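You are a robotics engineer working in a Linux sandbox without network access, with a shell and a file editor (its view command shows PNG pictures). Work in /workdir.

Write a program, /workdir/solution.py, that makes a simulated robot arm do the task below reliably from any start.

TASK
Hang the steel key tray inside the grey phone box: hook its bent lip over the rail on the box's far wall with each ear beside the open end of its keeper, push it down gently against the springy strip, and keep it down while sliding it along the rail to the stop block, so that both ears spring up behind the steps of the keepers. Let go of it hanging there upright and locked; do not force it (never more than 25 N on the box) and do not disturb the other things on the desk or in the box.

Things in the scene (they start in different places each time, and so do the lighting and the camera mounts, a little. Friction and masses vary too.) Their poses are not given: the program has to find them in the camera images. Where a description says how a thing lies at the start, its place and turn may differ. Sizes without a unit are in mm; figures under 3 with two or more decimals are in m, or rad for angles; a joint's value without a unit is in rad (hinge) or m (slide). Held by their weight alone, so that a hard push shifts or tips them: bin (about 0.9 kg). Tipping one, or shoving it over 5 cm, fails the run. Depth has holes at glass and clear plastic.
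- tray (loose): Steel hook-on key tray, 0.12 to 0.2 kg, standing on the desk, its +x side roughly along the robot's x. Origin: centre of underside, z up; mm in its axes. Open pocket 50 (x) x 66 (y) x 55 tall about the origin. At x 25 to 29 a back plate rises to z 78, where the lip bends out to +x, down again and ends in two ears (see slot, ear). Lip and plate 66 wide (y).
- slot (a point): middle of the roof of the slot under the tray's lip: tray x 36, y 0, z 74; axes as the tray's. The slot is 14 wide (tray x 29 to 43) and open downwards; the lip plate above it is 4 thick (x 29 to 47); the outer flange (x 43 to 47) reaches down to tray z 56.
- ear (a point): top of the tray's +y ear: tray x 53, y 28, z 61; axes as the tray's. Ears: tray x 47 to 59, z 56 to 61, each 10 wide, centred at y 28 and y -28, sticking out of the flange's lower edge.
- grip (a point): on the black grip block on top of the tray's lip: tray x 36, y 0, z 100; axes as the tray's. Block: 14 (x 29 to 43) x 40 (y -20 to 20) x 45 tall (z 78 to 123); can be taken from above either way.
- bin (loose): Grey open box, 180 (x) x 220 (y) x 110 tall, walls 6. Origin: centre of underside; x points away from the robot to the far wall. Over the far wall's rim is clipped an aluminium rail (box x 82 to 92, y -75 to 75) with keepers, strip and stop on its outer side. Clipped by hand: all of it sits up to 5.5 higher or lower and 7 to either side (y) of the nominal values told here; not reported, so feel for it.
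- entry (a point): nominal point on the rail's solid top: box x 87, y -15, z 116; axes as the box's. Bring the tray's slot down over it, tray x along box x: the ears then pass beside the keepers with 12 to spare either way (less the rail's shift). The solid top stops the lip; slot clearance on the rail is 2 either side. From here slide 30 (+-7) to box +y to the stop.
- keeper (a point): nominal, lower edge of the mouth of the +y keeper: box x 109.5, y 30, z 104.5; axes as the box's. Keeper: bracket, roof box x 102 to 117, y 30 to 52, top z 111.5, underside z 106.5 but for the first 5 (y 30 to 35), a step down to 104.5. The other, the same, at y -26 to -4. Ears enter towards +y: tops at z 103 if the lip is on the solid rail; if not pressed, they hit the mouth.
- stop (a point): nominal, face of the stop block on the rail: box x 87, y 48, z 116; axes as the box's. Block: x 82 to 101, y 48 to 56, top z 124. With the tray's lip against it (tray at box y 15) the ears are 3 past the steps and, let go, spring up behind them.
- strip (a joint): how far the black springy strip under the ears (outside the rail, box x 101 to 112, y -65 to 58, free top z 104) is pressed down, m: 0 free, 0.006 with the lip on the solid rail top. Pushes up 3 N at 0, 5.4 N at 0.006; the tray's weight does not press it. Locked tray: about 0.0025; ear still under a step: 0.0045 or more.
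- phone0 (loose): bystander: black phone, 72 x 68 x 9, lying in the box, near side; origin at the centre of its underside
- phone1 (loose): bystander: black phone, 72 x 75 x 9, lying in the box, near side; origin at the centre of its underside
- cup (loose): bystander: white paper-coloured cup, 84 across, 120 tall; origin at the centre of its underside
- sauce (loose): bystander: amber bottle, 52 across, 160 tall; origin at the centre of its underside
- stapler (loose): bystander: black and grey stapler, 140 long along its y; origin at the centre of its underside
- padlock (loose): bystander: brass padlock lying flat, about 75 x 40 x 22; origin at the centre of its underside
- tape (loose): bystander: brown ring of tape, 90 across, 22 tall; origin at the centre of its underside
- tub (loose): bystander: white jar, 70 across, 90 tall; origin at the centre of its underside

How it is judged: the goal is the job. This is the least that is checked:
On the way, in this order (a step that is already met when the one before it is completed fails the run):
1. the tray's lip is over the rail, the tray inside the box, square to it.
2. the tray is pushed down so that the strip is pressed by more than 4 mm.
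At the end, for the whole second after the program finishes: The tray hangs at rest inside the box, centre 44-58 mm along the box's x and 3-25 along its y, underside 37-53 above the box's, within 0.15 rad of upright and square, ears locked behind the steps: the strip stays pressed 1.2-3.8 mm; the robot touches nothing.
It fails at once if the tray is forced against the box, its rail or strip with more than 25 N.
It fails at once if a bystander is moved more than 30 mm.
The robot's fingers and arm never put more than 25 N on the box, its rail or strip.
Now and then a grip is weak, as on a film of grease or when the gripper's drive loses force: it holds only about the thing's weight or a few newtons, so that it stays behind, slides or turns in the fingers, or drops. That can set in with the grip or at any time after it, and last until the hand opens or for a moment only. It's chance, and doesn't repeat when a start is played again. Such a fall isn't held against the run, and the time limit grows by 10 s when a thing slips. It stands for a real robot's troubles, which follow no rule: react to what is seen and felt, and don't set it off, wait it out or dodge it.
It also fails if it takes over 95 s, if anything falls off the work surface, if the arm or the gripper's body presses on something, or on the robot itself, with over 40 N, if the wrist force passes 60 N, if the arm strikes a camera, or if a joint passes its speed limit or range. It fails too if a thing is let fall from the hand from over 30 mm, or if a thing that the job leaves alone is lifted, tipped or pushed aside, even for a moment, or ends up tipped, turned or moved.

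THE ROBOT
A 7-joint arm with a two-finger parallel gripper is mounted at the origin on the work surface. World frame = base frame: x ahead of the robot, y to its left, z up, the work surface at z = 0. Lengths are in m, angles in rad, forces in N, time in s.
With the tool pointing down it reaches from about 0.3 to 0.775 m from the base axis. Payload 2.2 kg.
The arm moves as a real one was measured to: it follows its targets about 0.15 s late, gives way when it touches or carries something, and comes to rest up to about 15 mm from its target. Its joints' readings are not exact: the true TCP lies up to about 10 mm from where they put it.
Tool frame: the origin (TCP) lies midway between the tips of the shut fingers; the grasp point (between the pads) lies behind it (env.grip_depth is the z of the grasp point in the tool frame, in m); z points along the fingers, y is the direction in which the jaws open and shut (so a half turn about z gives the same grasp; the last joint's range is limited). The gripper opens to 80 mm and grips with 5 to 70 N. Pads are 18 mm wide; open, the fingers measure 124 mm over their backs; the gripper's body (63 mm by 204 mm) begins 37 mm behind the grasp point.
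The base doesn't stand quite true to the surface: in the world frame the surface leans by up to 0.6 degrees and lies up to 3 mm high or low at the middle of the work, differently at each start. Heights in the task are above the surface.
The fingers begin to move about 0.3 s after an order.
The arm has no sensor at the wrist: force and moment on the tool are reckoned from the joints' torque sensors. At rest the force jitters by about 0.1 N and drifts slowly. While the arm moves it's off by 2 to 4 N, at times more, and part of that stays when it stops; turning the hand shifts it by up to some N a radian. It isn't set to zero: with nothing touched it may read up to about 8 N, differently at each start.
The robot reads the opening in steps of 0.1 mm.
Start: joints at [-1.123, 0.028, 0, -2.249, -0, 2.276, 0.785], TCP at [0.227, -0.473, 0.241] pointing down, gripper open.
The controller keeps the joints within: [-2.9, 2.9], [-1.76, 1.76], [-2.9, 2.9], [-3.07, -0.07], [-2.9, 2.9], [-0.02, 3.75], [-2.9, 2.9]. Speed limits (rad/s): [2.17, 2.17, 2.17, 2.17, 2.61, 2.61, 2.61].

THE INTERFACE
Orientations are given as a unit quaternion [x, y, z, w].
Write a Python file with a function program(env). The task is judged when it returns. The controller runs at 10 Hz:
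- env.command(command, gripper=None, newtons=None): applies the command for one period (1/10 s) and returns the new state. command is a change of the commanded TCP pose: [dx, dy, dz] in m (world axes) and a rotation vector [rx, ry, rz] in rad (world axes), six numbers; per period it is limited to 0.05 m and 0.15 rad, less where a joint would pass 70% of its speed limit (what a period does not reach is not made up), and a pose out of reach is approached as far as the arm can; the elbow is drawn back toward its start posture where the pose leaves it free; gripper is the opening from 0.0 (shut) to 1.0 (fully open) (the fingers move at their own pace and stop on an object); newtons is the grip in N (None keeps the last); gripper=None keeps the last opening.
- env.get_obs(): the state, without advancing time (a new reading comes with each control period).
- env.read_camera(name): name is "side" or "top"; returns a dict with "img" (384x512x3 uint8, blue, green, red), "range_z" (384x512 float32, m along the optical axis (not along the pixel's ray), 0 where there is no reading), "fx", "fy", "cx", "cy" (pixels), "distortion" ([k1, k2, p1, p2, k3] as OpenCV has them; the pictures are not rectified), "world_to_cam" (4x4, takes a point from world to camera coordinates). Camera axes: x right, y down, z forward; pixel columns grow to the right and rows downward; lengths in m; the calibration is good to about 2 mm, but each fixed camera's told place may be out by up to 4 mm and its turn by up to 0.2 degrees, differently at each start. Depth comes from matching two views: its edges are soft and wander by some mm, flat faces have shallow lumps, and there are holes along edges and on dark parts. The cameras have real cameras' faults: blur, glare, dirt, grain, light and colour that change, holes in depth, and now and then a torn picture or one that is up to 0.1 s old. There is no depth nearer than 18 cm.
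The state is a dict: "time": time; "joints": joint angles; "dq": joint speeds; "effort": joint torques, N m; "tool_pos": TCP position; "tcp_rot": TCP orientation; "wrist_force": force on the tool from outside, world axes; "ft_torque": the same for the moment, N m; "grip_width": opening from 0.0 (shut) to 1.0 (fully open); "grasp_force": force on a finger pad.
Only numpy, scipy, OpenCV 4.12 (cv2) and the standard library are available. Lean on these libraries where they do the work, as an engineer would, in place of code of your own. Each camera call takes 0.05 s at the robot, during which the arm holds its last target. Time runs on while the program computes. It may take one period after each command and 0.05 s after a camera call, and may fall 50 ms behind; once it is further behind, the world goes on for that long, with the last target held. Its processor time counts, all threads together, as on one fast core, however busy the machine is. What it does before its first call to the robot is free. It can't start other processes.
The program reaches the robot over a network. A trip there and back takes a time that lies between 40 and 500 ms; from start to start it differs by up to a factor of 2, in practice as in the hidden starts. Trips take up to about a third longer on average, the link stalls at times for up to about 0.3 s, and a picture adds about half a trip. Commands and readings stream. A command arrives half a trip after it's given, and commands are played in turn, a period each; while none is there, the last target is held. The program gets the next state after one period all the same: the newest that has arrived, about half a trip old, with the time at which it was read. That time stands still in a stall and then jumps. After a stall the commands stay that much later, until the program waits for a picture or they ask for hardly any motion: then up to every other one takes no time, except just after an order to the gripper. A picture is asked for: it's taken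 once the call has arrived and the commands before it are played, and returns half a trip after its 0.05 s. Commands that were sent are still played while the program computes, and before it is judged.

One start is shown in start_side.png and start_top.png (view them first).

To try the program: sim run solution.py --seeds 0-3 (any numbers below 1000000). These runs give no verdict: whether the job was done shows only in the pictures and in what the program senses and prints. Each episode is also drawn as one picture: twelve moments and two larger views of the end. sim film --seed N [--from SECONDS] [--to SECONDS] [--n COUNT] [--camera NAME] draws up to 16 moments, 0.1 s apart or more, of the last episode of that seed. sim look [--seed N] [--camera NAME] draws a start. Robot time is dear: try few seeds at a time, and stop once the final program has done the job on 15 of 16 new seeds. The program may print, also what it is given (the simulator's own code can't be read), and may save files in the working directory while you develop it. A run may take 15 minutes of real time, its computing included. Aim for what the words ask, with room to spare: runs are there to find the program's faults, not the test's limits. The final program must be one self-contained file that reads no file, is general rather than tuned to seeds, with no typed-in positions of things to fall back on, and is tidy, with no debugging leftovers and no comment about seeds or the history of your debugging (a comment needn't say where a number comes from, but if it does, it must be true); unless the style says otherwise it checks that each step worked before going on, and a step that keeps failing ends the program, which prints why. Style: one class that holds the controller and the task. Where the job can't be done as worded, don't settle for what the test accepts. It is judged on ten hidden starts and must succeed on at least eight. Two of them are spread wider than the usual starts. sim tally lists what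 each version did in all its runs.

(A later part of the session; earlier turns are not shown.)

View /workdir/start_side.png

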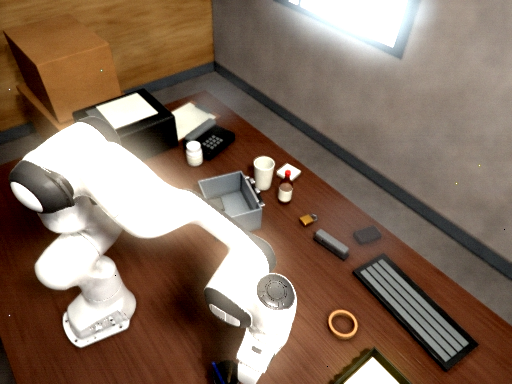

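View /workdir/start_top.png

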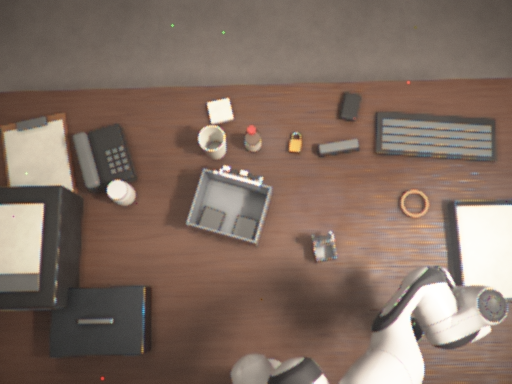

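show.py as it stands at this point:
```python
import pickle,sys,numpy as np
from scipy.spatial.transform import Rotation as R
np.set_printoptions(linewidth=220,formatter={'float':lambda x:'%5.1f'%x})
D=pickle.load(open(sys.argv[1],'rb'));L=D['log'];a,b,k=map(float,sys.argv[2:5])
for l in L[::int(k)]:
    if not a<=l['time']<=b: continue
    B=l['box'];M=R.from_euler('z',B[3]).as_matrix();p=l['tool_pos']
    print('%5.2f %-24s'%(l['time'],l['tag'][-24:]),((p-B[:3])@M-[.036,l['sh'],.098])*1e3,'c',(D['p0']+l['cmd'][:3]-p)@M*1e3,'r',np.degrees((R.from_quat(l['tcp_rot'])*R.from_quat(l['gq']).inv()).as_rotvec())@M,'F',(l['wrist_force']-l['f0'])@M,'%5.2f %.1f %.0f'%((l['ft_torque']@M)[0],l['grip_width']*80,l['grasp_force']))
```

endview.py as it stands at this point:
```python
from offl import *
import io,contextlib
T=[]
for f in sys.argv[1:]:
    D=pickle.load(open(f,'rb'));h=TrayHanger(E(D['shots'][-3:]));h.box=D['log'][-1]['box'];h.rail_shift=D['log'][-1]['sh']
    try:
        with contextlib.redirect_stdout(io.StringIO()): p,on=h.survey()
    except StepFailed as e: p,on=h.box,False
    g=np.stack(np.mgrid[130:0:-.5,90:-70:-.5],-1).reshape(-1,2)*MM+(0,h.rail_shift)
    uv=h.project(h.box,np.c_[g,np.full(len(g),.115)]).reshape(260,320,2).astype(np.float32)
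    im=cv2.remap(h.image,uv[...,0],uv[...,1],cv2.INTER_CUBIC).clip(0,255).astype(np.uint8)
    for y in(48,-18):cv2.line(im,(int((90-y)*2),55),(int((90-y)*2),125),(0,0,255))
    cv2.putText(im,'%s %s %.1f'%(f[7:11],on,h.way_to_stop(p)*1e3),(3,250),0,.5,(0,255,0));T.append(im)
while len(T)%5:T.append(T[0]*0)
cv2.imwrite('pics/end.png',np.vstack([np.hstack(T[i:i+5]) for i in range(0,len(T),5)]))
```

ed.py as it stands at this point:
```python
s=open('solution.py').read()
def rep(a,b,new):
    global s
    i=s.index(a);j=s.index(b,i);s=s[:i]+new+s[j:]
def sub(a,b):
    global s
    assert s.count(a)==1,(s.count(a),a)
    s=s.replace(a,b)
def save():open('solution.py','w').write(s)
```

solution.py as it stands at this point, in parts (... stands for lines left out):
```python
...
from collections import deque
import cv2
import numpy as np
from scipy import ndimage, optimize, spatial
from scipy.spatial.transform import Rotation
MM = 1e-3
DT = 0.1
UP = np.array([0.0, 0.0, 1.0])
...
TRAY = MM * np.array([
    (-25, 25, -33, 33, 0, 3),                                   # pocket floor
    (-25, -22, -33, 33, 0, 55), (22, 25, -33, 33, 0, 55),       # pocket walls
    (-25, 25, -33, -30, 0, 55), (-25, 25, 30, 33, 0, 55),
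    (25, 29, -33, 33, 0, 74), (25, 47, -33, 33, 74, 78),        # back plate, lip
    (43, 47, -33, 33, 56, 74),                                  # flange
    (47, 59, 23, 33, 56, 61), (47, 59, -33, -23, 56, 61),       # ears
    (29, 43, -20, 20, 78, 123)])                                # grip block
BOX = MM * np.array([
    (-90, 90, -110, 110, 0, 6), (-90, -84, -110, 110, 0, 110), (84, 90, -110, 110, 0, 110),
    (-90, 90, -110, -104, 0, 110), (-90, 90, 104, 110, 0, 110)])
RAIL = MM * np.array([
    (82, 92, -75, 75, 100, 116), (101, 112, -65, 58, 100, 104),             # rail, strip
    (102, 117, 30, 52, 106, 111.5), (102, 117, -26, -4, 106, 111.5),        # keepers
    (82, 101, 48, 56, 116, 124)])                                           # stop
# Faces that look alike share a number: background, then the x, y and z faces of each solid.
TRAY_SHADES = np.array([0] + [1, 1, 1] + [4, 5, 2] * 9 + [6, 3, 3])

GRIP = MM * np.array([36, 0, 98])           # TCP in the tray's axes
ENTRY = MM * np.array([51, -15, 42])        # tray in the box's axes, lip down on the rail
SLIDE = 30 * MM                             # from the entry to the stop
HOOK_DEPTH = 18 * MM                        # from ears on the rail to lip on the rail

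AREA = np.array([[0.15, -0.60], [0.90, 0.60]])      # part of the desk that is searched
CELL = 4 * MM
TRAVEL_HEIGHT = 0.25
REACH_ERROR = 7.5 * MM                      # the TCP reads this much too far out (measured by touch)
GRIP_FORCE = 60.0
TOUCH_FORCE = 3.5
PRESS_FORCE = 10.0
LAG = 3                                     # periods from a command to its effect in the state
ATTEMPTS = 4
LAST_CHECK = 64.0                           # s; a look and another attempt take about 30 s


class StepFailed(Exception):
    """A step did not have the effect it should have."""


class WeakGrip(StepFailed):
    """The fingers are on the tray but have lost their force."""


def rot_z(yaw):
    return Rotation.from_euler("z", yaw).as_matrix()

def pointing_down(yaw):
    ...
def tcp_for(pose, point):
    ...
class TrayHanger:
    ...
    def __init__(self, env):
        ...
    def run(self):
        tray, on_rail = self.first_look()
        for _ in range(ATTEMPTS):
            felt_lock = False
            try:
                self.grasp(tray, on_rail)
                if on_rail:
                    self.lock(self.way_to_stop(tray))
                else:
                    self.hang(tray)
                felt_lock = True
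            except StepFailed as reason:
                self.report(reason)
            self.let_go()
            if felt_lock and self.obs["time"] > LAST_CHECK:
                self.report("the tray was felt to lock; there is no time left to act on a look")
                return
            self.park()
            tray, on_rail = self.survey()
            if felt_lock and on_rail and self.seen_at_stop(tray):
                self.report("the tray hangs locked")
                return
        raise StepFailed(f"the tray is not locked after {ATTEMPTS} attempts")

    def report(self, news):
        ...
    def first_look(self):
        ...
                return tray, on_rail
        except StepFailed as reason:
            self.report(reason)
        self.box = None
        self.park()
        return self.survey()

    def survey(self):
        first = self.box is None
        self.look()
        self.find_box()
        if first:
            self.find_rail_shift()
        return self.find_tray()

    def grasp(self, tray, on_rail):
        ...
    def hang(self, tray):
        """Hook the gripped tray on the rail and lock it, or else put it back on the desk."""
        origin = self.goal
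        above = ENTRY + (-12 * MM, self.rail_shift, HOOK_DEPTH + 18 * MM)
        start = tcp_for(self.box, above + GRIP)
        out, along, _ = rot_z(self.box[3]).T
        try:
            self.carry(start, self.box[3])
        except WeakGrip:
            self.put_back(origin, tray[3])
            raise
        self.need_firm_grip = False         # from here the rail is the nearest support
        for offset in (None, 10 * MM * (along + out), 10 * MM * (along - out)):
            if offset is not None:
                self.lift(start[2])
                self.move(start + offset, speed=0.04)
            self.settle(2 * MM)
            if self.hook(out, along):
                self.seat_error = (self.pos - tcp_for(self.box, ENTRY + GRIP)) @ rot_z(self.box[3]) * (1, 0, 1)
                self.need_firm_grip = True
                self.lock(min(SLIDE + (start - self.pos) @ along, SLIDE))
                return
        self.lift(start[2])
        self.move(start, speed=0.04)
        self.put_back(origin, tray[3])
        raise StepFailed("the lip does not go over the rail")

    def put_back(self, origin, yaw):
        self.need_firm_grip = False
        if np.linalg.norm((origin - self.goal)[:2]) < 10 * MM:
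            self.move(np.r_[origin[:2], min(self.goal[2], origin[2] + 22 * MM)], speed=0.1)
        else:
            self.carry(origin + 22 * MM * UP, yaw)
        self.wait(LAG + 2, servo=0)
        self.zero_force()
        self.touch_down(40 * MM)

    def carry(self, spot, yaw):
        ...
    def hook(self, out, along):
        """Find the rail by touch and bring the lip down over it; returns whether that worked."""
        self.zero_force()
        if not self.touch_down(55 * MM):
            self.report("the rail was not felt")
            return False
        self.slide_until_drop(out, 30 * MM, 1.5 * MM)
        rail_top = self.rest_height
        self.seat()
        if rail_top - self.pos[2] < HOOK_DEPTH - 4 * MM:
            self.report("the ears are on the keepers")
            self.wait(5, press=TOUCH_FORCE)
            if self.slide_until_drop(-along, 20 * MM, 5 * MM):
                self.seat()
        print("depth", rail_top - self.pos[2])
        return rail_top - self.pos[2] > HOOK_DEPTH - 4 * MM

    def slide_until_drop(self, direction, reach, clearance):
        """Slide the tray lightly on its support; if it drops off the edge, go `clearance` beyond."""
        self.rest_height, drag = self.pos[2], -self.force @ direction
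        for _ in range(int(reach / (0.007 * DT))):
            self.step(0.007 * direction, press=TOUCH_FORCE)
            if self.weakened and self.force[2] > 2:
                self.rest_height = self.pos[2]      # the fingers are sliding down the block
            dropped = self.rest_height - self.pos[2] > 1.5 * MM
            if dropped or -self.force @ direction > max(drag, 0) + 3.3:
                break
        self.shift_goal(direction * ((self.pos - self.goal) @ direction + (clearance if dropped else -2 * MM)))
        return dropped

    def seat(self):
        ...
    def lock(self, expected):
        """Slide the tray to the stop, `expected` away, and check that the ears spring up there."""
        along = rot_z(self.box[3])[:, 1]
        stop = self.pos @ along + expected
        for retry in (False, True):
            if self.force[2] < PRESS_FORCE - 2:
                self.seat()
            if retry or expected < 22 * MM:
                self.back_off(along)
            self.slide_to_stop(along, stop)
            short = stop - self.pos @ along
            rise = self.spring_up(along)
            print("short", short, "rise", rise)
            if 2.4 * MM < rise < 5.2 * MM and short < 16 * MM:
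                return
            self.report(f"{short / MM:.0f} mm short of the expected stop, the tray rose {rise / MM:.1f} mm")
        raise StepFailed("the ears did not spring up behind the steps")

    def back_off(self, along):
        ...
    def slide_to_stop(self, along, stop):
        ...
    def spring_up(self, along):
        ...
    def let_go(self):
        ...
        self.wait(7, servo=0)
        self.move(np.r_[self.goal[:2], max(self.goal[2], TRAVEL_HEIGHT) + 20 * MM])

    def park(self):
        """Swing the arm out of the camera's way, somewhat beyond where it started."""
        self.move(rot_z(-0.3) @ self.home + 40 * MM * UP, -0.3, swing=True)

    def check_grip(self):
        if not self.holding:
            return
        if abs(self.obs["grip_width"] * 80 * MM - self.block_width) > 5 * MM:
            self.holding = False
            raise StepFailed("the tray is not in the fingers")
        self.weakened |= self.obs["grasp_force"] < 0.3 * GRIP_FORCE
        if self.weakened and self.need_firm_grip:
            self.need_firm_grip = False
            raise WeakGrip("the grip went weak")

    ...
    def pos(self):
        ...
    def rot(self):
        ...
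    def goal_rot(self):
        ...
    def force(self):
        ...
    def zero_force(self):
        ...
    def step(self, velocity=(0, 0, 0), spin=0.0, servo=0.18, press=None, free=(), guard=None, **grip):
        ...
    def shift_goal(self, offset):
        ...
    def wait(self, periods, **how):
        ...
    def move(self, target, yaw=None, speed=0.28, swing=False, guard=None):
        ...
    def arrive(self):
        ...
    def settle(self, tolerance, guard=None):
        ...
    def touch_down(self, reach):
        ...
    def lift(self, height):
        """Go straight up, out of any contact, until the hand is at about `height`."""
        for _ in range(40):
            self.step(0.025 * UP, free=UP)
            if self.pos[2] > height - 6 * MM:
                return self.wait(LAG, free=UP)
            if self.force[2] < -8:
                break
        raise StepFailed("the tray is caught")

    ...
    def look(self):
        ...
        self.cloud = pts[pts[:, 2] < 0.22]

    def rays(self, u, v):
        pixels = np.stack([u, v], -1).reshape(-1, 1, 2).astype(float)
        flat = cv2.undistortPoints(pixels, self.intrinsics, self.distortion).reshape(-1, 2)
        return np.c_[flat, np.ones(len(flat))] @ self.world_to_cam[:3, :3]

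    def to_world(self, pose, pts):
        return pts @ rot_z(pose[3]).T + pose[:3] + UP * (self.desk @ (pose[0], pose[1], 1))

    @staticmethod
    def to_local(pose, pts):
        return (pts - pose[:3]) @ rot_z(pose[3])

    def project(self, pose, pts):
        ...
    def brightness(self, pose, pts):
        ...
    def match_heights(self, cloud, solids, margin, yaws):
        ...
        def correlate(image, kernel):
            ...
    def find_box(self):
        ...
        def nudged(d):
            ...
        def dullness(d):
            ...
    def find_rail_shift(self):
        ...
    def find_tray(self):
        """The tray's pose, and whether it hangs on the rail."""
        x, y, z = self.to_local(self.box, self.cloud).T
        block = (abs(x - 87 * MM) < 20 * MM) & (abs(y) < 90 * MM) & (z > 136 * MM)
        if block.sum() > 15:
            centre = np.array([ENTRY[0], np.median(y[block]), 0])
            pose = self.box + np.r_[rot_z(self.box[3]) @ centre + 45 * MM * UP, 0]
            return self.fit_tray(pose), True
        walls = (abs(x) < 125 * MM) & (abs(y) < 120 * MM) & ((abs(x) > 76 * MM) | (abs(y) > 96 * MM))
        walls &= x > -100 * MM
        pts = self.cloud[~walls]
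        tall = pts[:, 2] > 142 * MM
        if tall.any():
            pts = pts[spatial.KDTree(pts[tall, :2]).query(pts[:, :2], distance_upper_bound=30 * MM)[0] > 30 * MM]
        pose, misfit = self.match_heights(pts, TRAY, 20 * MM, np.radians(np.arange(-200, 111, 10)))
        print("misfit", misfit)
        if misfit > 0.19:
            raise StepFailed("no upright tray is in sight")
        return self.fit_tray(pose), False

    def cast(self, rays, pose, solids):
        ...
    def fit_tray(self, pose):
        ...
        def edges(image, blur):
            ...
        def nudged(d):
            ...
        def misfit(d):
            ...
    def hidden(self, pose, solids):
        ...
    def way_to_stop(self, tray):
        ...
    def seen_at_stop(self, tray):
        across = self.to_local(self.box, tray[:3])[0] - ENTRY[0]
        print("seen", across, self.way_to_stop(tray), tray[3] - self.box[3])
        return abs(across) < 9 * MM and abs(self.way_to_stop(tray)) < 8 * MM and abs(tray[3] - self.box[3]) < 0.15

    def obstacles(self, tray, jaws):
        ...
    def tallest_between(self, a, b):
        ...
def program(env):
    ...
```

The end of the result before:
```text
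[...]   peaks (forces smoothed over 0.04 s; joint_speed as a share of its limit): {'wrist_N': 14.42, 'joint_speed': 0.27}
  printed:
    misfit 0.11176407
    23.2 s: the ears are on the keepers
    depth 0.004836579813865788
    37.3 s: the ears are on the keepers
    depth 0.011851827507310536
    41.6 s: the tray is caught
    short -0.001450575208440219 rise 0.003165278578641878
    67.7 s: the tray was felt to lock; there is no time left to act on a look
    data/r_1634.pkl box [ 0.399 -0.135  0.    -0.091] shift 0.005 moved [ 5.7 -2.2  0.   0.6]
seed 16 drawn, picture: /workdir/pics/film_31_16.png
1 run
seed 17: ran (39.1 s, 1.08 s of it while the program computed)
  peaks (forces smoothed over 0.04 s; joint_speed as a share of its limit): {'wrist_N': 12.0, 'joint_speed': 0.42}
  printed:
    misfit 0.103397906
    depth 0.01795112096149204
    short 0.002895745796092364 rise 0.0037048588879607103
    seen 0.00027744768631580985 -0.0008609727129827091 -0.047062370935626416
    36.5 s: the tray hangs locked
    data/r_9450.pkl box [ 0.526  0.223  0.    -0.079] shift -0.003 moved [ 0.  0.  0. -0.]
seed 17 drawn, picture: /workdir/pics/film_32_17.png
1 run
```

```bash
cd /workdir; python3 show.py data/r_1634.pkl 20 43 3; python3 endview.py data/r_{6564,0428,9450}.pkl
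```

View /workdir/pics/film_31_16.png

```text
20.20 hook/slide_until_drop    [ 46.0 -35.0  66.4] c [  5.8  -2.3  -5.6] r [ -0.1  -0.7   0.8] F [  0.2   1.8   7.2]  1.79 13.7 58
20.48 hook/slide_until_drop    [ 46.2 -35.1  66.5] c [  8.0  -2.2  -4.3] r [ -0.1  -0.7   0.8] F [  0.2   1.5   6.6]  1.73 13.7 58
20.79 hook/slide_until_drop    [ 48.8 -35.3  66.5] c [  8.2  -1.8  -3.3] r [ -0.1  -0.8   0.8] F [  0.2   1.0   5.5]  1.65 13.7 58
21.09 hook/slide_until_drop    [ 52.5 -35.5  66.5] c [  6.8  -1.3  -2.6] r [ -0.2  -1.0   0.9] F [ -0.1   0.8   4.8]  1.62 13.7 58
21.38 hook/slide_until_drop    [ 56.0 -35.4  66.4] c [  4.8  -1.1  -2.0] r [ -0.2  -1.1   0.6] F [  0.2  -0.4   3.5]  1.47 13.7 58
21.70 hook/seat                [ 58.2 -34.7  62.5] c [  3.2  -1.7   0.9] r [ -0.1  -0.8   0.4] F [  0.4   0.3   0.3]  1.62 13.7 58
22.00 hook/seat                [ 59.9 -34.8  62.4] c [  1.7  -1.6  -1.8] r [ -0.2  -0.8   0.2] F [ -0.7   0.5   0.4]  1.69 13.7 58
22.30 hook/seat                [ 60.2 -35.0  61.7] c [  1.0  -1.5  -4.0] r [ -0.1  -0.7   0.0] F [ -1.4   0.6   3.1]  1.80 13.7 58
22.59 hook/seat                [ 60.1 -35.2  61.5] c [  0.6  -1.2  -6.4] r [ -0.1  -0.6  -0.0] F [ -2.0   0.0   4.9]  1.81 13.7 58
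22.88 hook/seat                [ 60.1 -35.4  61.2] c [  0.3  -0.8  -8.0] r [ -0.1  -0.5  -0.0] F [ -2.4   0.2   6.7]  1.95 13.7 58
23.20 hook/seat                [ 60.0 -35.5  61.0] c [ -0.0  -0.4  -9.1] r [ -0.0  -0.4  -0.0] F [ -2.6   0.2   8.8]  1.97 13.7 58
23.49 hook/wait                [ 60.0 -35.6  60.9] c [ -0.3   0.0  -7.0] r [ -0.1  -0.4  -0.0] F [ -2.2  -0.2   9.8]  1.92 13.7 58
23.80 hook/slide_until_drop    [ 60.0 -35.4  61.1] c [ -0.7  -0.5  -5.0] r [ -0.1  -0.3  -0.0] F [ -1.2  -0.4   8.5]  1.78 13.7 58
24.08 hook/slide_until_drop    [ 60.1 -35.3  61.3] c [ -1.2  -2.6  -3.6] r [ -0.1  -0.2  -0.1] F [ -0.4  -0.4   6.4]  1.73 13.7 58
24.39 hook/slide_until_drop    [ 60.2 -35.5  61.4] c [ -1.7  -5.4  -2.7] r [ -0.0   0.0  -0.1] F [  0.4   0.8   5.0]  1.97 13.7 58
24.70 hook/slide_until_drop    [ 59.4 -37.5  61.5] c [ -1.3  -7.2  -2.4] r [  0.0   0.2  -0.3] F [ -0.1   1.2   4.2]  2.04 13.7 58
25.00 hook/slide_until_drop    [ 58.6 -41.1  61.6] c [ -0.4  -7.1  -2.2] r [ -0.0   0.2  -0.6] F [  0.0   1.3   3.9]  2.05 13.7 58
25.30 hook/slide_until_drop    [ 58.3 -44.6  61.7] c [  0.4  -6.3  -2.1] r [ -0.1   0.2  -0.9] F [  0.4   0.6   4.0]  1.88 13.7 58
25.60 hook/slide_until_drop    [ 58.6 -47.4  61.8] c [  0.6  -5.4  -1.9] r [ -0.2   0.2  -1.1] F [  0.1   0.7   3.7]  1.93 13.7 58
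25.90 hook/slide_until_drop    [ 59.0 -49.6  61.8] c [  0.6  -5.0  -1.8] r [ -0.2   0.2  -1.2] F [ -0.1   0.6   3.2]  1.94 13.7 58
26.20 hook/slide_until_drop    [ 59.3 -51.6  61.8] c [  0.4  -4.7  -1.9] r [ -0.2   0.2  -1.0] F [  1.0   0.8   2.6]  2.00 13.7 58
26.48 hook/slide_until_drop    [ 59.5 -53.5  61.7] c [  0.2  -4.7  -2.2] r [ -0.2   0.1  -0.7] F [  0.8   1.3   2.2]  2.14 13.7 58
26.80 lift                     [ 59.5 -55.4  61.5] c [  0.1  -0.9   5.6] r [ -0.2   0.1  -0.3] F [  1.6   1.9   2.3]  2.27 13.7 58
27.10 lift                     [ 59.1 -55.8  60.8] c [  0.6   1.8  13.7] r [ -0.2   0.4  -0.1] F [  1.9   0.4  -0.5]  1.70 13.7 58
27.39 lift                     [ 61.4 -54.3  64.6] c [ -2.2   2.5  17.4] r [ -0.1   0.6   0.2] F [  0.0   0.2  -0.2]  1.67 13.7 58
27.70 lift                     [ 61.5 -52.4  72.4] c [ -3.5   1.8  17.2] r [ -0.0   0.6   0.3] F [  0.2   0.2  -1.0]  1.77 13.7 58
28.00 lift/wait                [ 61.4 -51.2  80.3] c [ -4.5   0.8   9.2] r [ -0.0   0.4   0.4] F [  1.1  -1.1  -0.9]  1.47 13.7 58
28.30 move                     [ 61.3 -51.0  83.8] c [ -5.6  11.0   5.8] r [ -0.0   0.3   0.5] F [  0.9  -0.3  -0.9]  1.65 13.7 58
28.58 move                     [ 61.4 -47.6  83.3] c [ -7.4  22.5   6.4] r [  0.1   0.5   0.8] F [  0.3  -0.7  -0.7]  1.59 13.7 58
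28.89 settle/wait              [ 60.1 -31.5  83.0] c [ -6.3   7.7   6.7] r [  0.3   0.6   2.0] F [ -0.0  -0.2  -0.6]  1.60 13.7 58
29.20 settle                   [ 58.6 -25.9  84.0] c [ -5.2   2.3   4.6] r [  0.3   0.6   2.1] F [  0.4   0.2  -0.2]  1.69 13.7 58
29.49 settle                   [ 57.7 -25.7  83.2] c [ -5.5   2.6   2.2] r [  0.3   0.8   2.0] F [  0.0   0.2   0.4]  1.64 13.7 58
29.80 settle                   [ 54.5 -24.9  80.4] c [ -2.5   2.1   2.7] r [  0.4   1.2   1.4] F [ -0.1  -0.3   0.0]  1.56 13.7 58
30.09 settle                   [ 52.9 -24.5  79.0] c [  0.4   1.7   3.1] r [  0.5   1.4   0.8] F [ -0.1  -0.7  -0.0]  1.49 13.7 58
30.39 settle                   [ 53.0 -24.2  78.8] c [  2.1   1.0   2.8] r [  0.4   1.3   0.4] F [ -0.7  -1.3  -0.0]  1.35 13.7 58
30.70 hook/touch_down          [ 54.5 -24.1  78.9] c [  2.2   0.6   1.3] r [  0.3   0.8   0.1] F [  0.7  -0.2  -0.0]  1.37 13.7 58
30.99 hook/touch_down          [ 55.3 -24.2  78.5] c [  2.1   0.3  -1.5] r [  0.2   0.4  -0.0] F [  1.2  -0.4   0.6]  1.24 13.7 58
31.30 hook/touch_down          [ 54.7 -24.1  76.5] c [  3.3  -0.2  -2.9] r [  0.2   0.1  -0.1] F [  0.8  -0.0   0.6]  1.32 13.7 58
31.59 hook/touch_down          [ 55.1 -24.2  73.5] c [  3.7  -0.6  -3.1] r [  0.1  -0.0  -0.1] F [  1.8   0.5   0.7]  1.44 13.7 58
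31.90 hook/touch_down          [ 55.8 -24.3  69.9] c [  3.5  -0.8  -2.8] r [  0.1  -0.1  -0.1] F [  2.3   0.7   1.0]  1.45 13.7 58
32.18 hook/touch_down          [ 56.2 -24.4  66.8] c [  3.3  -1.1  -3.1] r [  0.1  -0.1  -0.1] F [  1.6   0.5   2.5]  1.40 13.7 58
32.50 hook/touch_down          [ 57.5 -24.7  65.7] c [  1.8  -1.0  -5.2] r [  0.1  -0.4  -0.1] F [  3.2   0.6   1.0]  1.52 13.7 58
32.80 hook/touch_down          [ 57.8 -24.9  61.2] c [  0.7  -0.9  -4.1] r [  0.1  -0.4  -0.2] F [  2.2  -0.1   4.8]  1.34 13.7 58
33.10 hook/touch_down/wait     [ 57.8 -24.9  61.1] c [ -0.1  -0.9  -3.8] r [  0.1  -0.4  -0.2] F [  2.3  -0.4   4.9]  1.32 13.7 58
33.40 hook/slide_until_drop    [ 57.8 -24.9  61.1] c [  1.2  -0.9  -3.3] r [  0.1  -0.4  -0.2] F [  2.5  -0.3   5.0]  1.35 13.7 58
33.69 hook/slide_until_drop    [ 57.8 -24.9  61.1] c [  3.2  -0.9  -2.7] r [  0.1  -0.4  -0.1] F [  2.6  -0.7   5.0]  1.25 13.7 58
34.00 hook/slide_until_drop    [ 57.9 -24.7  61.2] c [  6.2  -1.1  -2.3] r [ -0.0  -0.4  -0.0] F [  1.9  -1.2   4.6]  1.15 13.7 58
34.29 hook/slide_until_drop    [ 59.0 -24.3  61.4] c [  9.3  -1.6  -2.2] r [ -0.1  -0.4   0.1] F [  1.1  -0.0   3.2]  1.39 13.7 58
34.58 hook/seat                [ 61.2 -23.5  57.6] c [ 10.0  -3.0   0.4] r [ -0.0  -0.1   0.0] F [ -1.0   1.7   0.6]  1.81 13.7 58
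34.90 hook/seat                [ 64.1 -23.8  56.4] c [  7.0  -3.5  -1.2] r [ -0.0  -0.1  -0.0] F [ -1.4   1.8   0.6]  1.81 13.7 58
35.20 hook/seat                [ 64.2 -23.8  55.1] c [  6.3  -3.8  -1.9] r [  0.0  -0.0  -0.0] F [ -1.3   2.2   1.8]  1.90 13.7 58
35.50 hook/seat                [ 64.1 -23.8  55.0] c [  5.4  -4.4  -4.6] r [  0.0  -0.0  -0.0] F [ -1.1   2.6   3.0]  1.98 13.7 58
35.79 hook/seat                [ 63.9 -24.0  53.6] c [  4.8  -4.8  -5.9] r [  0.0   0.1  -0.0] F [ -0.0   2.8   3.4]  2.00 13.7 58
36.10 hook/seat                [ 63.8 -24.7  51.7] c [  4.1  -4.5  -6.6] r [  0.0   0.2  -0.1] F [  1.1   1.8   3.6]  1.74 13.7 58
36.40 hook/seat                [ 63.9 -26.3  49.8] c [  3.3  -2.5  -7.0] r [ -0.0   0.2  -0.2] F [  0.8   2.3   4.5]  1.82 13.7 58
36.69 hook/seat                [ 63.9 -26.3  48.5] c [  2.5  -1.7  -7.8] r [ -0.0   0.2  -0.2] F [  0.3   2.5   6.4]  1.87 13.7 58
36.99 hook/seat                [ 63.9 -26.3  48.4] c [  1.7  -0.9  -9.2] r [ -0.0   0.2  -0.2] F [ -0.2   2.5   7.5]  1.88 13.7 58
37.29 hook/seat                [ 63.9 -26.3  48.3] c [  0.9  -0.2 -10.1] r [ -0.0   0.2  -0.2] F [ -0.9   2.3   9.8]  1.85 13.7 58
37.60 hook/wait                [ 64.0 -26.2  48.2] c [ -0.0   0.5  -7.6] r [ -0.1   0.1  -0.1] F [ -1.4   1.8  11.7]  1.78 13.7 58
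37.89 hook/slide_until_drop    [ 64.0 -26.2  48.2] c [ -0.6   1.0  -5.7] r [ -0.1   0.1  -0.1] F [ -1.4   1.4  11.5]  1.66 13.7 58
38.19 hook/slide_until_drop    [ 64.0 -26.2  48.3] c [ -1.4  -0.4  -3.1] r [ -0.1   0.1  -0.1] F [ -1.3   1.1   9.3]  1.62 13.7 58
38.50 hook/slide_until_drop    [ 63.9 -26.3  48.4] c [ -2.2  -2.5  -1.3] r [ -0.1   0.1  -0.2] F [ -0.3   2.1   6.7]  1.84 13.7 58
38.79 hook/slide_until_drop    [ 63.8 -27.0  48.5] c [ -2.8  -5.0  -0.4] r [ -0.1   0.1  -0.2] F [  1.2   2.7   4.4]  1.97 13.7 58
39.08 hook/slide_until_drop    [ 63.4 -30.1  48.7] c [ -3.2  -5.3  -0.1] r [ -0.2   0.0  -0.5] F [  1.7   2.6   4.4]  1.93 13.7 58
39.40 hook/slide_until_drop    [ 62.8 -33.0  49.0] c [ -3.0  -5.2  -0.1] r [ -0.2  -0.0  -0.8] F [  1.5   2.9   4.2]  2.03 13.7 58
39.69 hook/slide_until_drop    [ 62.3 -35.4  49.1] c [ -2.6  -5.5  -0.1] r [ -0.3  -0.0  -0.9] F [  1.2   2.7   4.7]  1.95 13.7 58
39.90 hook/slide_until_drop    [ 61.9 -37.2  49.2] c [ -2.0  -6.0   0.1] r [ -0.3  -0.0  -0.7] F [  2.0   3.2   3.6]  2.18 13.7 58
40.29 hook/slide_until_drop    [ 61.2 -40.1  49.3] c [ -0.9  -4.4   0.2] r [ -0.3  -0.0  -0.3] F [  2.5   3.1   4.4]  2.25 13.7 58
40.60 hook/slide_until_drop    [ 60.7 -41.8  49.3] c [  0.3  -4.6   0.5] r [ -0.3  -0.0  -0.1] F [  2.7   2.9   4.0]  2.24 13.7 58
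40.89 lift                     [ 60.9 -43.3  50.0] c [  1.1  -1.4   7.3] r [ -0.3  -0.1   0.0] F [  3.0   2.9   1.9]  2.24 13.7 58
41.19 lift                     [ 61.2 -43.3  50.7] c [  1.6   0.5  14.1] r [ -0.4  -0.2   0.1] F [  2.5   3.3  -3.8]  2.22 13.7 58
41.49 lift                     [ 61.6 -43.1  51.6] c [  1.8   2.2  20.7] r [ -0.4  -0.3   0.1] F [  1.4   2.0  -8.5]  1.73 13.7 58
41.80 let_go/wait              [ 62.1 -42.2  56.2] c [  1.4   1.9  18.7] r [ -0.4  -0.4   0.2] F [  1.1   2.2 -10.0]  1.86 13.7 58
42.10 let_go/wait              [ 64.4 -42.2  63.0] c [ -0.9   1.8  11.8] r [ -0.5  -0.8   0.3] F [  0.7   0.8   1.2]  1.59 19.9 0
42.39 let_go/wait              [ 66.4 -42.7  72.1] c [ -2.9   2.4   2.7] r [ -0.6  -1.4   0.2] F [  1.1   1.1   0.9]  1.67 48.3 0
42.70 let_go/move              [ 66.3 -42.7  72.2] c [ -2.8   2.3  30.8] r [ -0.6  -1.4   0.2] F [  1.7   1.1   0.6]  1.65 52.0 0
42.98 let_go/move              [ 69.5 -43.6 101.6] c [ -6.0   3.3  57.9] r [ -0.7  -1.5   0.2] F [  1.0   0.0  -1.2]  1.60 52.0 0
```

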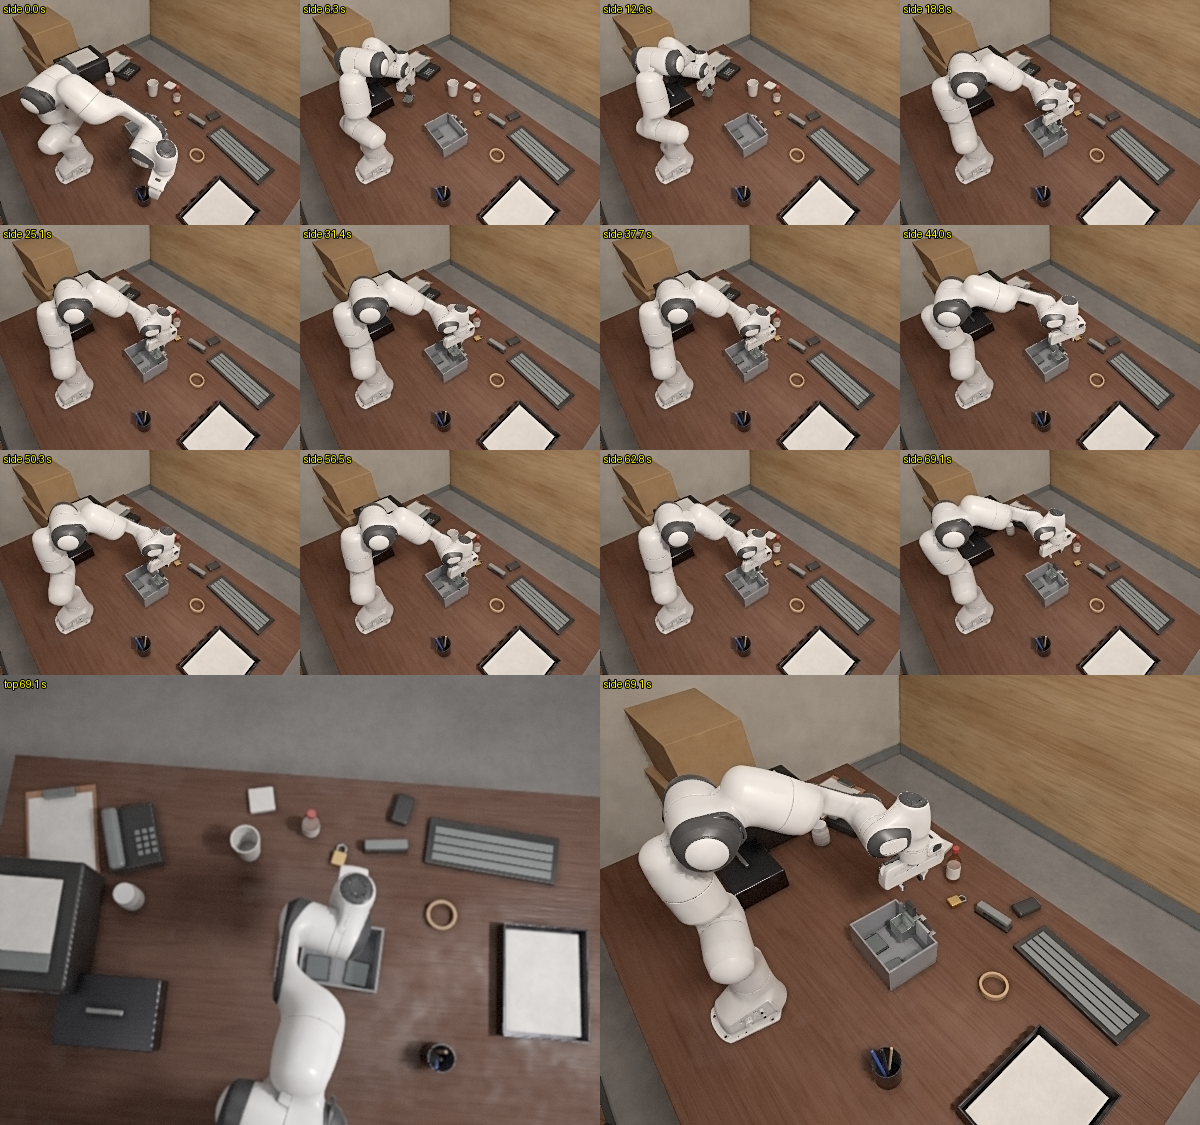

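```bash
cd /workdir; python3 - <<'E'
from ed import *
rep("class WeakGrip","def rot_z","")
sub("""        except WeakGrip:
            self.put_back(origin, tray[3])
""","""        except StepFailed:
            if self.holding:
                self.put_back(origin, tray[3])
""")
sub("raise WeakGrip(","raise StepFailed(")
sub("for offset in (None, 10 * MM * (along + out), 10 * MM * (along - out)):\n            if offset is not None:","for offset in (0, -8 * MM, 10 * MM):\n            if offset:")
sub("self.move(start + offset, speed","self.move(start + offset * out, speed")
rep("        if rail_top - self.pos[2] < HOOK_DEPTH","    def slide_until_drop",'''        if rail_top - self.pos[2] < MIN_HOOK_DEPTH:
            self.report("the ears seem to be on the keepers' roofs")
            self.wait(5, press=TOUCH_FORCE)
            if self.slide_until_drop(-along, 18 * MM, 5 * MM) or self.slide_until_drop(along, 36 * MM, 5 * MM):
                self.seat()
        return rail_top - self.pos[2] > MIN_HOOK_DEPTH

''')
sub("HOOK_DEPTH = 18 * MM                        # from ears on the rail to lip on the rail\n","HOOK_DEPTH = 18 * MM                        # from ears on the rail to lip on the rail\nMIN_HOOK_DEPTH = 10 * MM                    # ears on the keepers' roofs give only 4.5 mm\nLOCKED_RISE = (2.4 * MM, 5.2 * MM)          # 3.5 mm if locked, 1.5 under a step, 6 outside a keeper\n")
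sub("self.lock(min(SLIDE + (start - self.pos) @ along, SLIDE))","self.lock(SLIDE + np.clip((start - self.pos) @ along, 0, 0))")
sub("self.lock(SLIDE + np.clip((start - self.pos) @ along, 0, 0))","self.lock(SLIDE)")
sub("""            print("short", short, "rise", rise)
            if 2.4 * MM < rise < 5.2 * MM and short < 16 * MM:
                return
            self.report(f"{short / MM:.0f} mm short of the expected stop, the tray rose {rise / MM:.1f} mm")
""","""            self.report(f"stopped {-short / MM:+.0f} mm from the expected place, rose {rise / MM:.1f} mm")
            if LOCKED_RISE[0] < rise < LOCKED_RISE[1] and short < 16 * MM:
                return
""")
sub("self.step(0.025 * UP, free=UP)","self.step(0.02 * UP, free=UP)")
sub("self.force[2] < -8:","self.force[2] < -4.5:")
sub('        print("misfit", misfit)\n','')
sub('        print("seen", across, self.way_to_stop(tray), tray[3] - self.box[3])\n','')
sub("        tray, on_rail = self.first_look()\n","        tray, on_rail = self.first_look()\n        box_at_start = self.box\n")
sub('''self.report("the tray hangs locked")''','''moved = np.linalg.norm((self.box - box_at_start)[:2])
                self.report(f"the tray hangs locked; the box has moved {moved / MM:.0f} mm")''')
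sub("""        walls = (abs(x) < 125 * MM) & (abs(y) < 120 * MM) & ((abs(x) > 76 * MM) | (abs(y) > 96 * MM))
        walls &= x > -100 * MM
        pts = self.cloud[~walls]
""","""        # Leave out the box's walls, and everything round points too high to be the tray.
        outline = (x > -100 * MM) & (x < 125 * MM) & (abs(y) < 120 * MM)
        floor = (abs(x) < 76 * MM) & (abs(y) < 96 * MM)
        pts = self.cloud[floor | ~outline]
""")
sub("TRAVEL_HEIGHT = 0.25\n","TRAVEL_HEIGHT = 0.25                        # of the TCP with the hand empty\n")
sub("    def survey(self):\n",'    def survey(self):\n        """Locate the box; returns the tray\'s pose and whether it is on the rail."""\n')
sub("    def put_back(self, origin, yaw):\n",'    def put_back(self, origin, yaw):\n        """Stand the tray where it was picked up."""\n')
sub("    def check_grip(self):\n",'    def check_grip(self):\n        """Fail the step if the tray is lost, or if the grip has gone weak where that matters."""\n')
sub("    def to_world(self, pose, pts):\n",'    def to_world(self, pose, pts):\n        """Points of the thing at `pose`, standing on the desk as the camera sees it."""\n')
save()
E
sed -n 1,330p solution.py; awk 'length>118' solution.py
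v(){ sed "$2" solution.py > tmp.py; cmp -s tmp.py solution.py && echo SAME; cat tmp.py devtail.py > dev$1.py; sim run dev$1.py --seeds $1-$1; }
v 16 's/(-12 \* MM, self.rail_shift,/(-12 * MM, self.rail_shift - 0.018,/'
```

```text
"""Hang the key tray on the phone box's rail and lock it under the keepers.

The top camera finds the box, its keepers and the tray to a few mm; the rest is felt. The ears
are set on the rail and pushed outwards until the lip drops over it. The tray is then pressed
down, slid to the stop and allowed to spring up: how far it rises tells whether it is locked.

A pose is (x, y, height of the underside above the desk, yaw).
"""
from collections import deque

import cv2
import numpy as np
from scipy import ndimage, optimize, spatial
from scipy.spatial.transform import Rotation

MM = 1e-3
DT = 0.1
UP = np.array([0.0, 0.0, 1.0])

# Solids, as (x0, x1, y0, y1, z0, z1) in the thing's own axes.
TRAY = MM * np.array([
    (-25, 25, -33, 33, 0, 3),                                   # pocket floor
    (-25, -22, -33, 33, 0, 55), (22, 25, -33, 33, 0, 55),       # pocket walls
    (-25, 25, -33, -30, 0, 55), (-25, 25, 30, 33, 0, 55),
    (25, 29, -33, 33, 0, 74), (25, 47, -33, 33, 74, 78),        # back plate, lip
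    (43, 47, -33, 33, 56, 74),                                  # flange
    (47, 59, 23, 33, 56, 61), (47, 59, -33, -23, 56, 61),       # ears
    (29, 43, -20, 20, 78, 123)])                                # grip block
BOX = MM * np.array([
    (-90, 90, -110, 110, 0, 6), (-90, -84, -110, 110, 0, 110), (84, 90, -110, 110, 0, 110),
    (-90, 90, -110, -104, 0, 110), (-90, 90, 104, 110, 0, 110)])
RAIL = MM * np.array([
    (82, 92, -75, 75, 100, 116), (101, 112, -65, 58, 100, 104),             # rail, strip
    (102, 117, 30, 52, 106, 111.5), (102, 117, -26, -4, 106, 111.5),        # keepers
    (82, 101, 48, 56, 116, 124)])                                           # stop
# Faces that look alike share a number: background, then the x, y and z faces of each solid.
TRAY_SHADES = np.array([0] + [1, 1, 1] + [4, 5, 2] * 9 + [6, 3, 3])

GRIP = MM * np.array([36, 0, 98])           # TCP in the tray's axes
ENTRY = MM * np.array([51, -15, 42])        # tray in the box's axes, lip down on the rail
SLIDE = 30 * MM                             # from the entry to the stop
HOOK_DEPTH = 18 * MM                        # from ears on the rail to lip on the rail
MIN_HOOK_DEPTH = 10 * MM                    # ears on the keepers' roofs give only 4.5 mm
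LOCKED_RISE = (2.4 * MM, 5.2 * MM)          # 3.5 mm if locked, 1.5 under a step, 6 outside a keeper

AREA = np.array([[0.15, -0.60], [0.90, 0.60]])      # part of the desk that is searched
CELL = 4 * MM
TRAVEL_HEIGHT = 0.25                        # of the TCP with the hand empty
REACH_ERROR = 7.5 * MM                      # the TCP reads this much too far out (measured by touch)
GRIP_FORCE = 60.0
TOUCH_FORCE = 3.5
PRESS_FORCE = 10.0
LAG = 3                                     # periods from a command to its effect in the state
ATTEMPTS = 4
LAST_CHECK = 64.0                           # s; a look and another attempt take about 30 s


class StepFailed(Exception):
    """A step did not have the effect it should have."""


def rot_z(yaw):
    return Rotation.from_euler("z", yaw).as_matrix()


def pointing_down(yaw):
    return Rotation.from_euler("xz", (np.pi, yaw))


def tcp_for(pose, point):
    """The TCP reading that puts the hand at `point` of the thing at `pose`."""
    spot = pose[:3] + rot_z(pose[3]) @ point
    return spot + REACH_ERROR * np.r_[spot[:2] / np.linalg.norm(spot[:2]), 0]


class TrayHanger:
    """The arm's controller, its perception and the task."""

    def __init__(self, env):
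        self.env = env
        self.obs = env.get_obs()
        self.fresh = True
        self.forces = deque([self.obs["wrist_force"]], maxlen=4)
        self.force_zero = np.zeros(3)
        self.goal = self.pos.copy()
        self.goal_yaw = self.rot.as_euler("xyz")[2]
        self.goal_tilt = Rotation.identity()
        self.trail = deque([(self.goal.copy(), self.goal_rot)] * LAG, maxlen=LAG)
        self.home = self.goal.copy()
        self.holding = self.weakened = self.need_firm_grip = False
        self.rest_height = None
        self.hand_turn = self.block_width = self.opening = None
        self.box = self.rail_shift = None
        self.seat_error = np.zeros(3)       # where the rail was felt less where it was seen

    # ------------------------------------------------------------------ task

    def run(self):
        tray, on_rail = self.first_look()
        box_at_start = self.box
        for _ in range(ATTEMPTS):
            felt_lock = False
            try:
                self.grasp(tray, on_rail)
                if on_rail:
                    self.lock(self.way_to_stop(tray))
                else:
                    self.hang(tray)
                felt_lock = True
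            except StepFailed as reason:
                self.report(reason)
            self.let_go()
            if felt_lock and self.obs["time"] > LAST_CHECK:
                self.report("the tray was felt to lock; there is no time left to act on a look")
                return
            self.park()
            tray, on_rail = self.survey()
            if felt_lock and on_rail and self.seen_at_stop(tray):
                moved = np.linalg.norm((self.box - box_at_start)[:2])
                self.report(f"the tray hangs locked; the box has moved {moved / MM:.0f} mm")
                return
        raise StepFailed(f"the tray is not locked after {ATTEMPTS} attempts")

    def report(self, news):
        print(f"{self.obs['time']:.1f} s: {news}")

    def first_look(self):
        """Survey the desk, a second time with the arm out of the way if it hides anything."""
        try:
            tray, on_rail = self.survey()
            if not (self.hidden(self.box, BOX) or self.hidden(tray, TRAY)):
                return tray, on_rail
        except StepFailed as reason:
            self.report(reason)
        self.box = None
        self.park()
        return self.survey()

    def survey(self):
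        """Locate the box; returns the tray's pose and whether it is on the rail."""
        first = self.box is None
        self.look()
        self.find_box()
        if first:
            self.find_rail_shift()
        return self.find_tray()

    def grasp(self, tray, on_rail):
        """Take the tray by its block, across its thickness unless something is in the way."""
        spot, yaw = tcp_for(tray, GRIP), tray[3]
        if on_rail:
            seat = ENTRY + (0, self.rail_shift + SLIDE - self.way_to_stop(tray), 4 * MM) + self.seat_error
            spot, yaw = tcp_for(self.box, seat + GRIP), self.box[3]
        wide = self.obstacles(tray, 0) > self.obstacles(tray, np.pi / 2) + 2
        self.hand_turn, self.block_width = (0.0, 40 * MM) if wide else (np.pi / 2, 14 * MM)
        self.opening = 1.0 if wide else 0.65
        self.goal_tilt = Rotation.identity()
        self.step(servo=0, gripper=self.opening)
        self.move(np.r_[spot[:2], TRAVEL_HEIGHT], yaw + self.hand_turn, swing=True)
        self.arrive()
        self.move(spot + 45 * MM * UP)
        self.settle(3 * MM)
        self.zero_force()
        self.move(spot, speed=0.05, guard=8.0)
        self.settle(1.5 * MM, guard=8.0)
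        self.step(servo=0, gripper=0.0, newtons=GRIP_FORCE)
        for _ in range(18):
            self.step(servo=0)
            if self.obs["grasp_force"] > 0.6 * GRIP_FORCE:
                break
        self.wait(2, servo=0)
        self.holding, self.weakened, self.need_firm_grip = True, False, True
        self.check_grip()
        self.shift_goal(self.pos - self.goal)
        # The tray stood level when it was gripped: keep the hand's turn about the jaws' axis.
        jaws = self.goal_rot.apply([0, 1, 0])
        self.goal_tilt = Rotation.from_rotvec([0, (self.rot * self.goal_rot.inv()).as_rotvec() @ jaws, 0])

    def hang(self, tray):
        """Hook the gripped tray on the rail and lock it, or else put it back on the desk."""
        origin = self.goal
        above = ENTRY + (-12 * MM, self.rail_shift, HOOK_DEPTH + 18 * MM)
        start = tcp_for(self.box, above + GRIP)
        out, along, _ = rot_z(self.box[3]).T
        try:
            self.carry(start, self.box[3])
        except StepFailed:
            if self.holding:
                self.put_back(origin, tray[3])
            raise
        self.need_firm_grip = False         # from here the rail is the nearest support
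        for offset in (0, -8 * MM, 10 * MM):
            if offset:
                self.lift(start[2])
                self.move(start + offset * out, speed=0.04)
            self.settle(2 * MM)
            if self.hook(out, along):
                self.seat_error = (self.pos - tcp_for(self.box, ENTRY + GRIP)) @ rot_z(self.box[3]) * (1, 0, 1)
                self.need_firm_grip = True
                self.lock(SLIDE)
                return
        self.lift(start[2])
        self.move(start, speed=0.04)
        self.put_back(origin, tray[3])
        raise StepFailed("the lip does not go over the rail")

    def put_back(self, origin, yaw):
        """Stand the tray where it was picked up."""
        self.need_firm_grip = False
        if np.linalg.norm((origin - self.goal)[:2]) < 10 * MM:
            self.move(np.r_[origin[:2], min(self.goal[2], origin[2] + 22 * MM)], speed=0.1)
        else:
            self.carry(origin + 22 * MM * UP, yaw)
        self.wait(LAG + 2, servo=0)
        self.zero_force()
        self.touch_down(40 * MM)

    def carry(self, spot, yaw):
        """Take the tray up, over everything on the way and down to `spot`."""
        height = self.tallest_between(self.goal, spot) + 25 * MM + GRIP[2]
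        self.move(np.r_[self.goal[:2], height])
        self.move(np.r_[spot[:2], height], yaw + self.hand_turn)
        self.arrive()
        self.move(spot, speed=0.08)

    def hook(self, out, along):
        """Find the rail by touch and bring the lip down over it; returns whether that worked."""
        self.zero_force()
        if not self.touch_down(55 * MM):
            self.report("the rail was not felt")
            return False
        self.slide_until_drop(out, 30 * MM, 1.5 * MM)
        rail_top = self.rest_height
        self.seat()
        if rail_top - self.pos[2] < MIN_HOOK_DEPTH:
            self.report("the ears seem to be on the keepers' roofs")
            self.wait(5, press=TOUCH_FORCE)
            if self.slide_until_drop(-along, 18 * MM, 5 * MM) or self.slide_until_drop(along, 36 * MM, 5 * MM):
                self.seat()
        return rail_top - self.pos[2] > MIN_HOOK_DEPTH

    def slide_until_drop(self, direction, reach, clearance):
        """Slide the tray lightly on its support; if it drops off the edge, go `clearance` beyond."""
        self.rest_height, drag = self.pos[2], -self.force @ direction
        for _ in range(int(reach / (0.007 * DT))):
            self.step(0.007 * direction, press=TOUCH_FORCE)
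            if self.weakened and self.force[2] > 2:
                self.rest_height = self.pos[2]      # the fingers are sliding down the block
            dropped = self.rest_height - self.pos[2] > 1.5 * MM
            if dropped or -self.force @ direction > max(drag, 0) + 3.3:
                break
        self.shift_goal(direction * ((self.pos - self.goal) @ direction + (clearance if dropped else -2 * MM)))
        return dropped

    def seat(self):
        """Press down until the tray bears on something solid."""
        heights = deque([np.inf], maxlen=4)
        for _ in range(80):
            self.step(press=PRESS_FORCE + 0.5)
            if self.fresh:
                heights.append(self.pos[2])
            if self.force[2] > PRESS_FORCE - 1.5 and heights[0] - heights[-1] < 0.3 * MM:
                return
        raise StepFailed("the tray gives way under the hand")

    def lock(self, expected):
        """Slide the tray to the stop, `expected` away, and check that the ears spring up there."""
        along = rot_z(self.box[3])[:, 1]
        stop = self.pos @ along + expected
        for retry in (False, True):
            if self.force[2] < PRESS_FORCE - 2:
                self.seat()
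            if retry or expected < 22 * MM:
                self.back_off(along)
            self.slide_to_stop(along, stop)
            short = stop - self.pos @ along
            rise = self.spring_up(along)
            self.report(f"stopped {-short / MM:+.0f} mm from the expected place, rose {rise / MM:.1f} mm")
            if LOCKED_RISE[0] < rise < LOCKED_RISE[1] and short < 16 * MM:
                return
        raise StepFailed("the ears did not spring up behind the steps")

    def back_off(self, along):
        """Slide back a little, so that whatever is ahead is met while moving."""
        start = self.pos @ along
        for _ in range(25):
            self.step(-0.012 * along, press=PRESS_FORCE, free=along)
            if start - self.pos @ along > 3 * MM:
                break
        self.wait(LAG, press=PRESS_FORCE, free=along)

    def slide_to_stop(self, along, stop):
        """Slide along the rail until the tray stalls against something, at most a little past `stop`."""
        start = self.pos @ along
        times, way, drag = [], [], []
        for _ in range(130):
            speed = 0.006 if stop - self.pos @ along < 12 * MM else 0.01
            self.step(speed * along, press=PRESS_FORCE, free=along)
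            if not self.fresh:
                continue
            times.append(self.obs["time"])
            way.append(self.pos @ along - start)
            drag.append(-self.force @ along)
            if drag[-1] > 11 or start + way[-1] > stop + 13 * MM:
                break
            if way[-1] > 3 * MM and len(way) > 6:
                stalled = way[-1] - np.interp(times[-1] - 0.3, times, way) < 0.1 * speed
                sliding = np.median([f for w, f in zip(way, drag) if w > way[-1] - 4 * MM][:4])
                if stalled and drag[-1] > sliding + 0.8:
                    break
        self.step(-0.06 * along, press=PRESS_FORCE, free=along)       # take the strain off the box
        self.wait(LAG, press=PRESS_FORCE, free=along)

    def spring_up(self, along):
        """Let the strip lift the tray until the keepers take its push; returns the rise."""
        seated, limit, rising = self.pos[2], 0.0, False
        for _ in range(45):
            self.step((0.005 if rising else 0.01) * UP, free=(UP, along))
            rise = self.pos[2] - seated
            if rise > 1 * MM and not rising:
                limit, rising = self.force[2] - 2.6, True
            if self.force[2] < limit or rise > 6 * MM:
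                break
        self.wait(LAG, free=(UP, along))
        return self.pos[2] - seated

    def let_go(self):
        """Take any load off the fingers, open them and back away upwards."""
        for _ in range(10):
            if not self.holding or self.force[2] < TOUCH_FORCE + 1:
seed 16: ran (48.38 s, 1.37 s of it while the program computed)
  peaks (forces smoothed over 0.04 s; joint_speed as a share of its limit): {'wrist_N': 13.21, 'joint_speed': 0.29}
  printed:
    22.8 s: the ears seem to be on the keepers' roofs
    41.9 s: stopped +5 mm from the expected place, rose 4.0 mm
    45.9 s: the tray hangs locked; the box has moved 1 mm
    data/r_1634.pkl box [ 0.399 -0.135  0.    -0.091] shift 0.005 moved [0.9 0.  0.  0.5]
seed 16 drawn, picture: /workdir/pics/film_33_16.png
1 run
```

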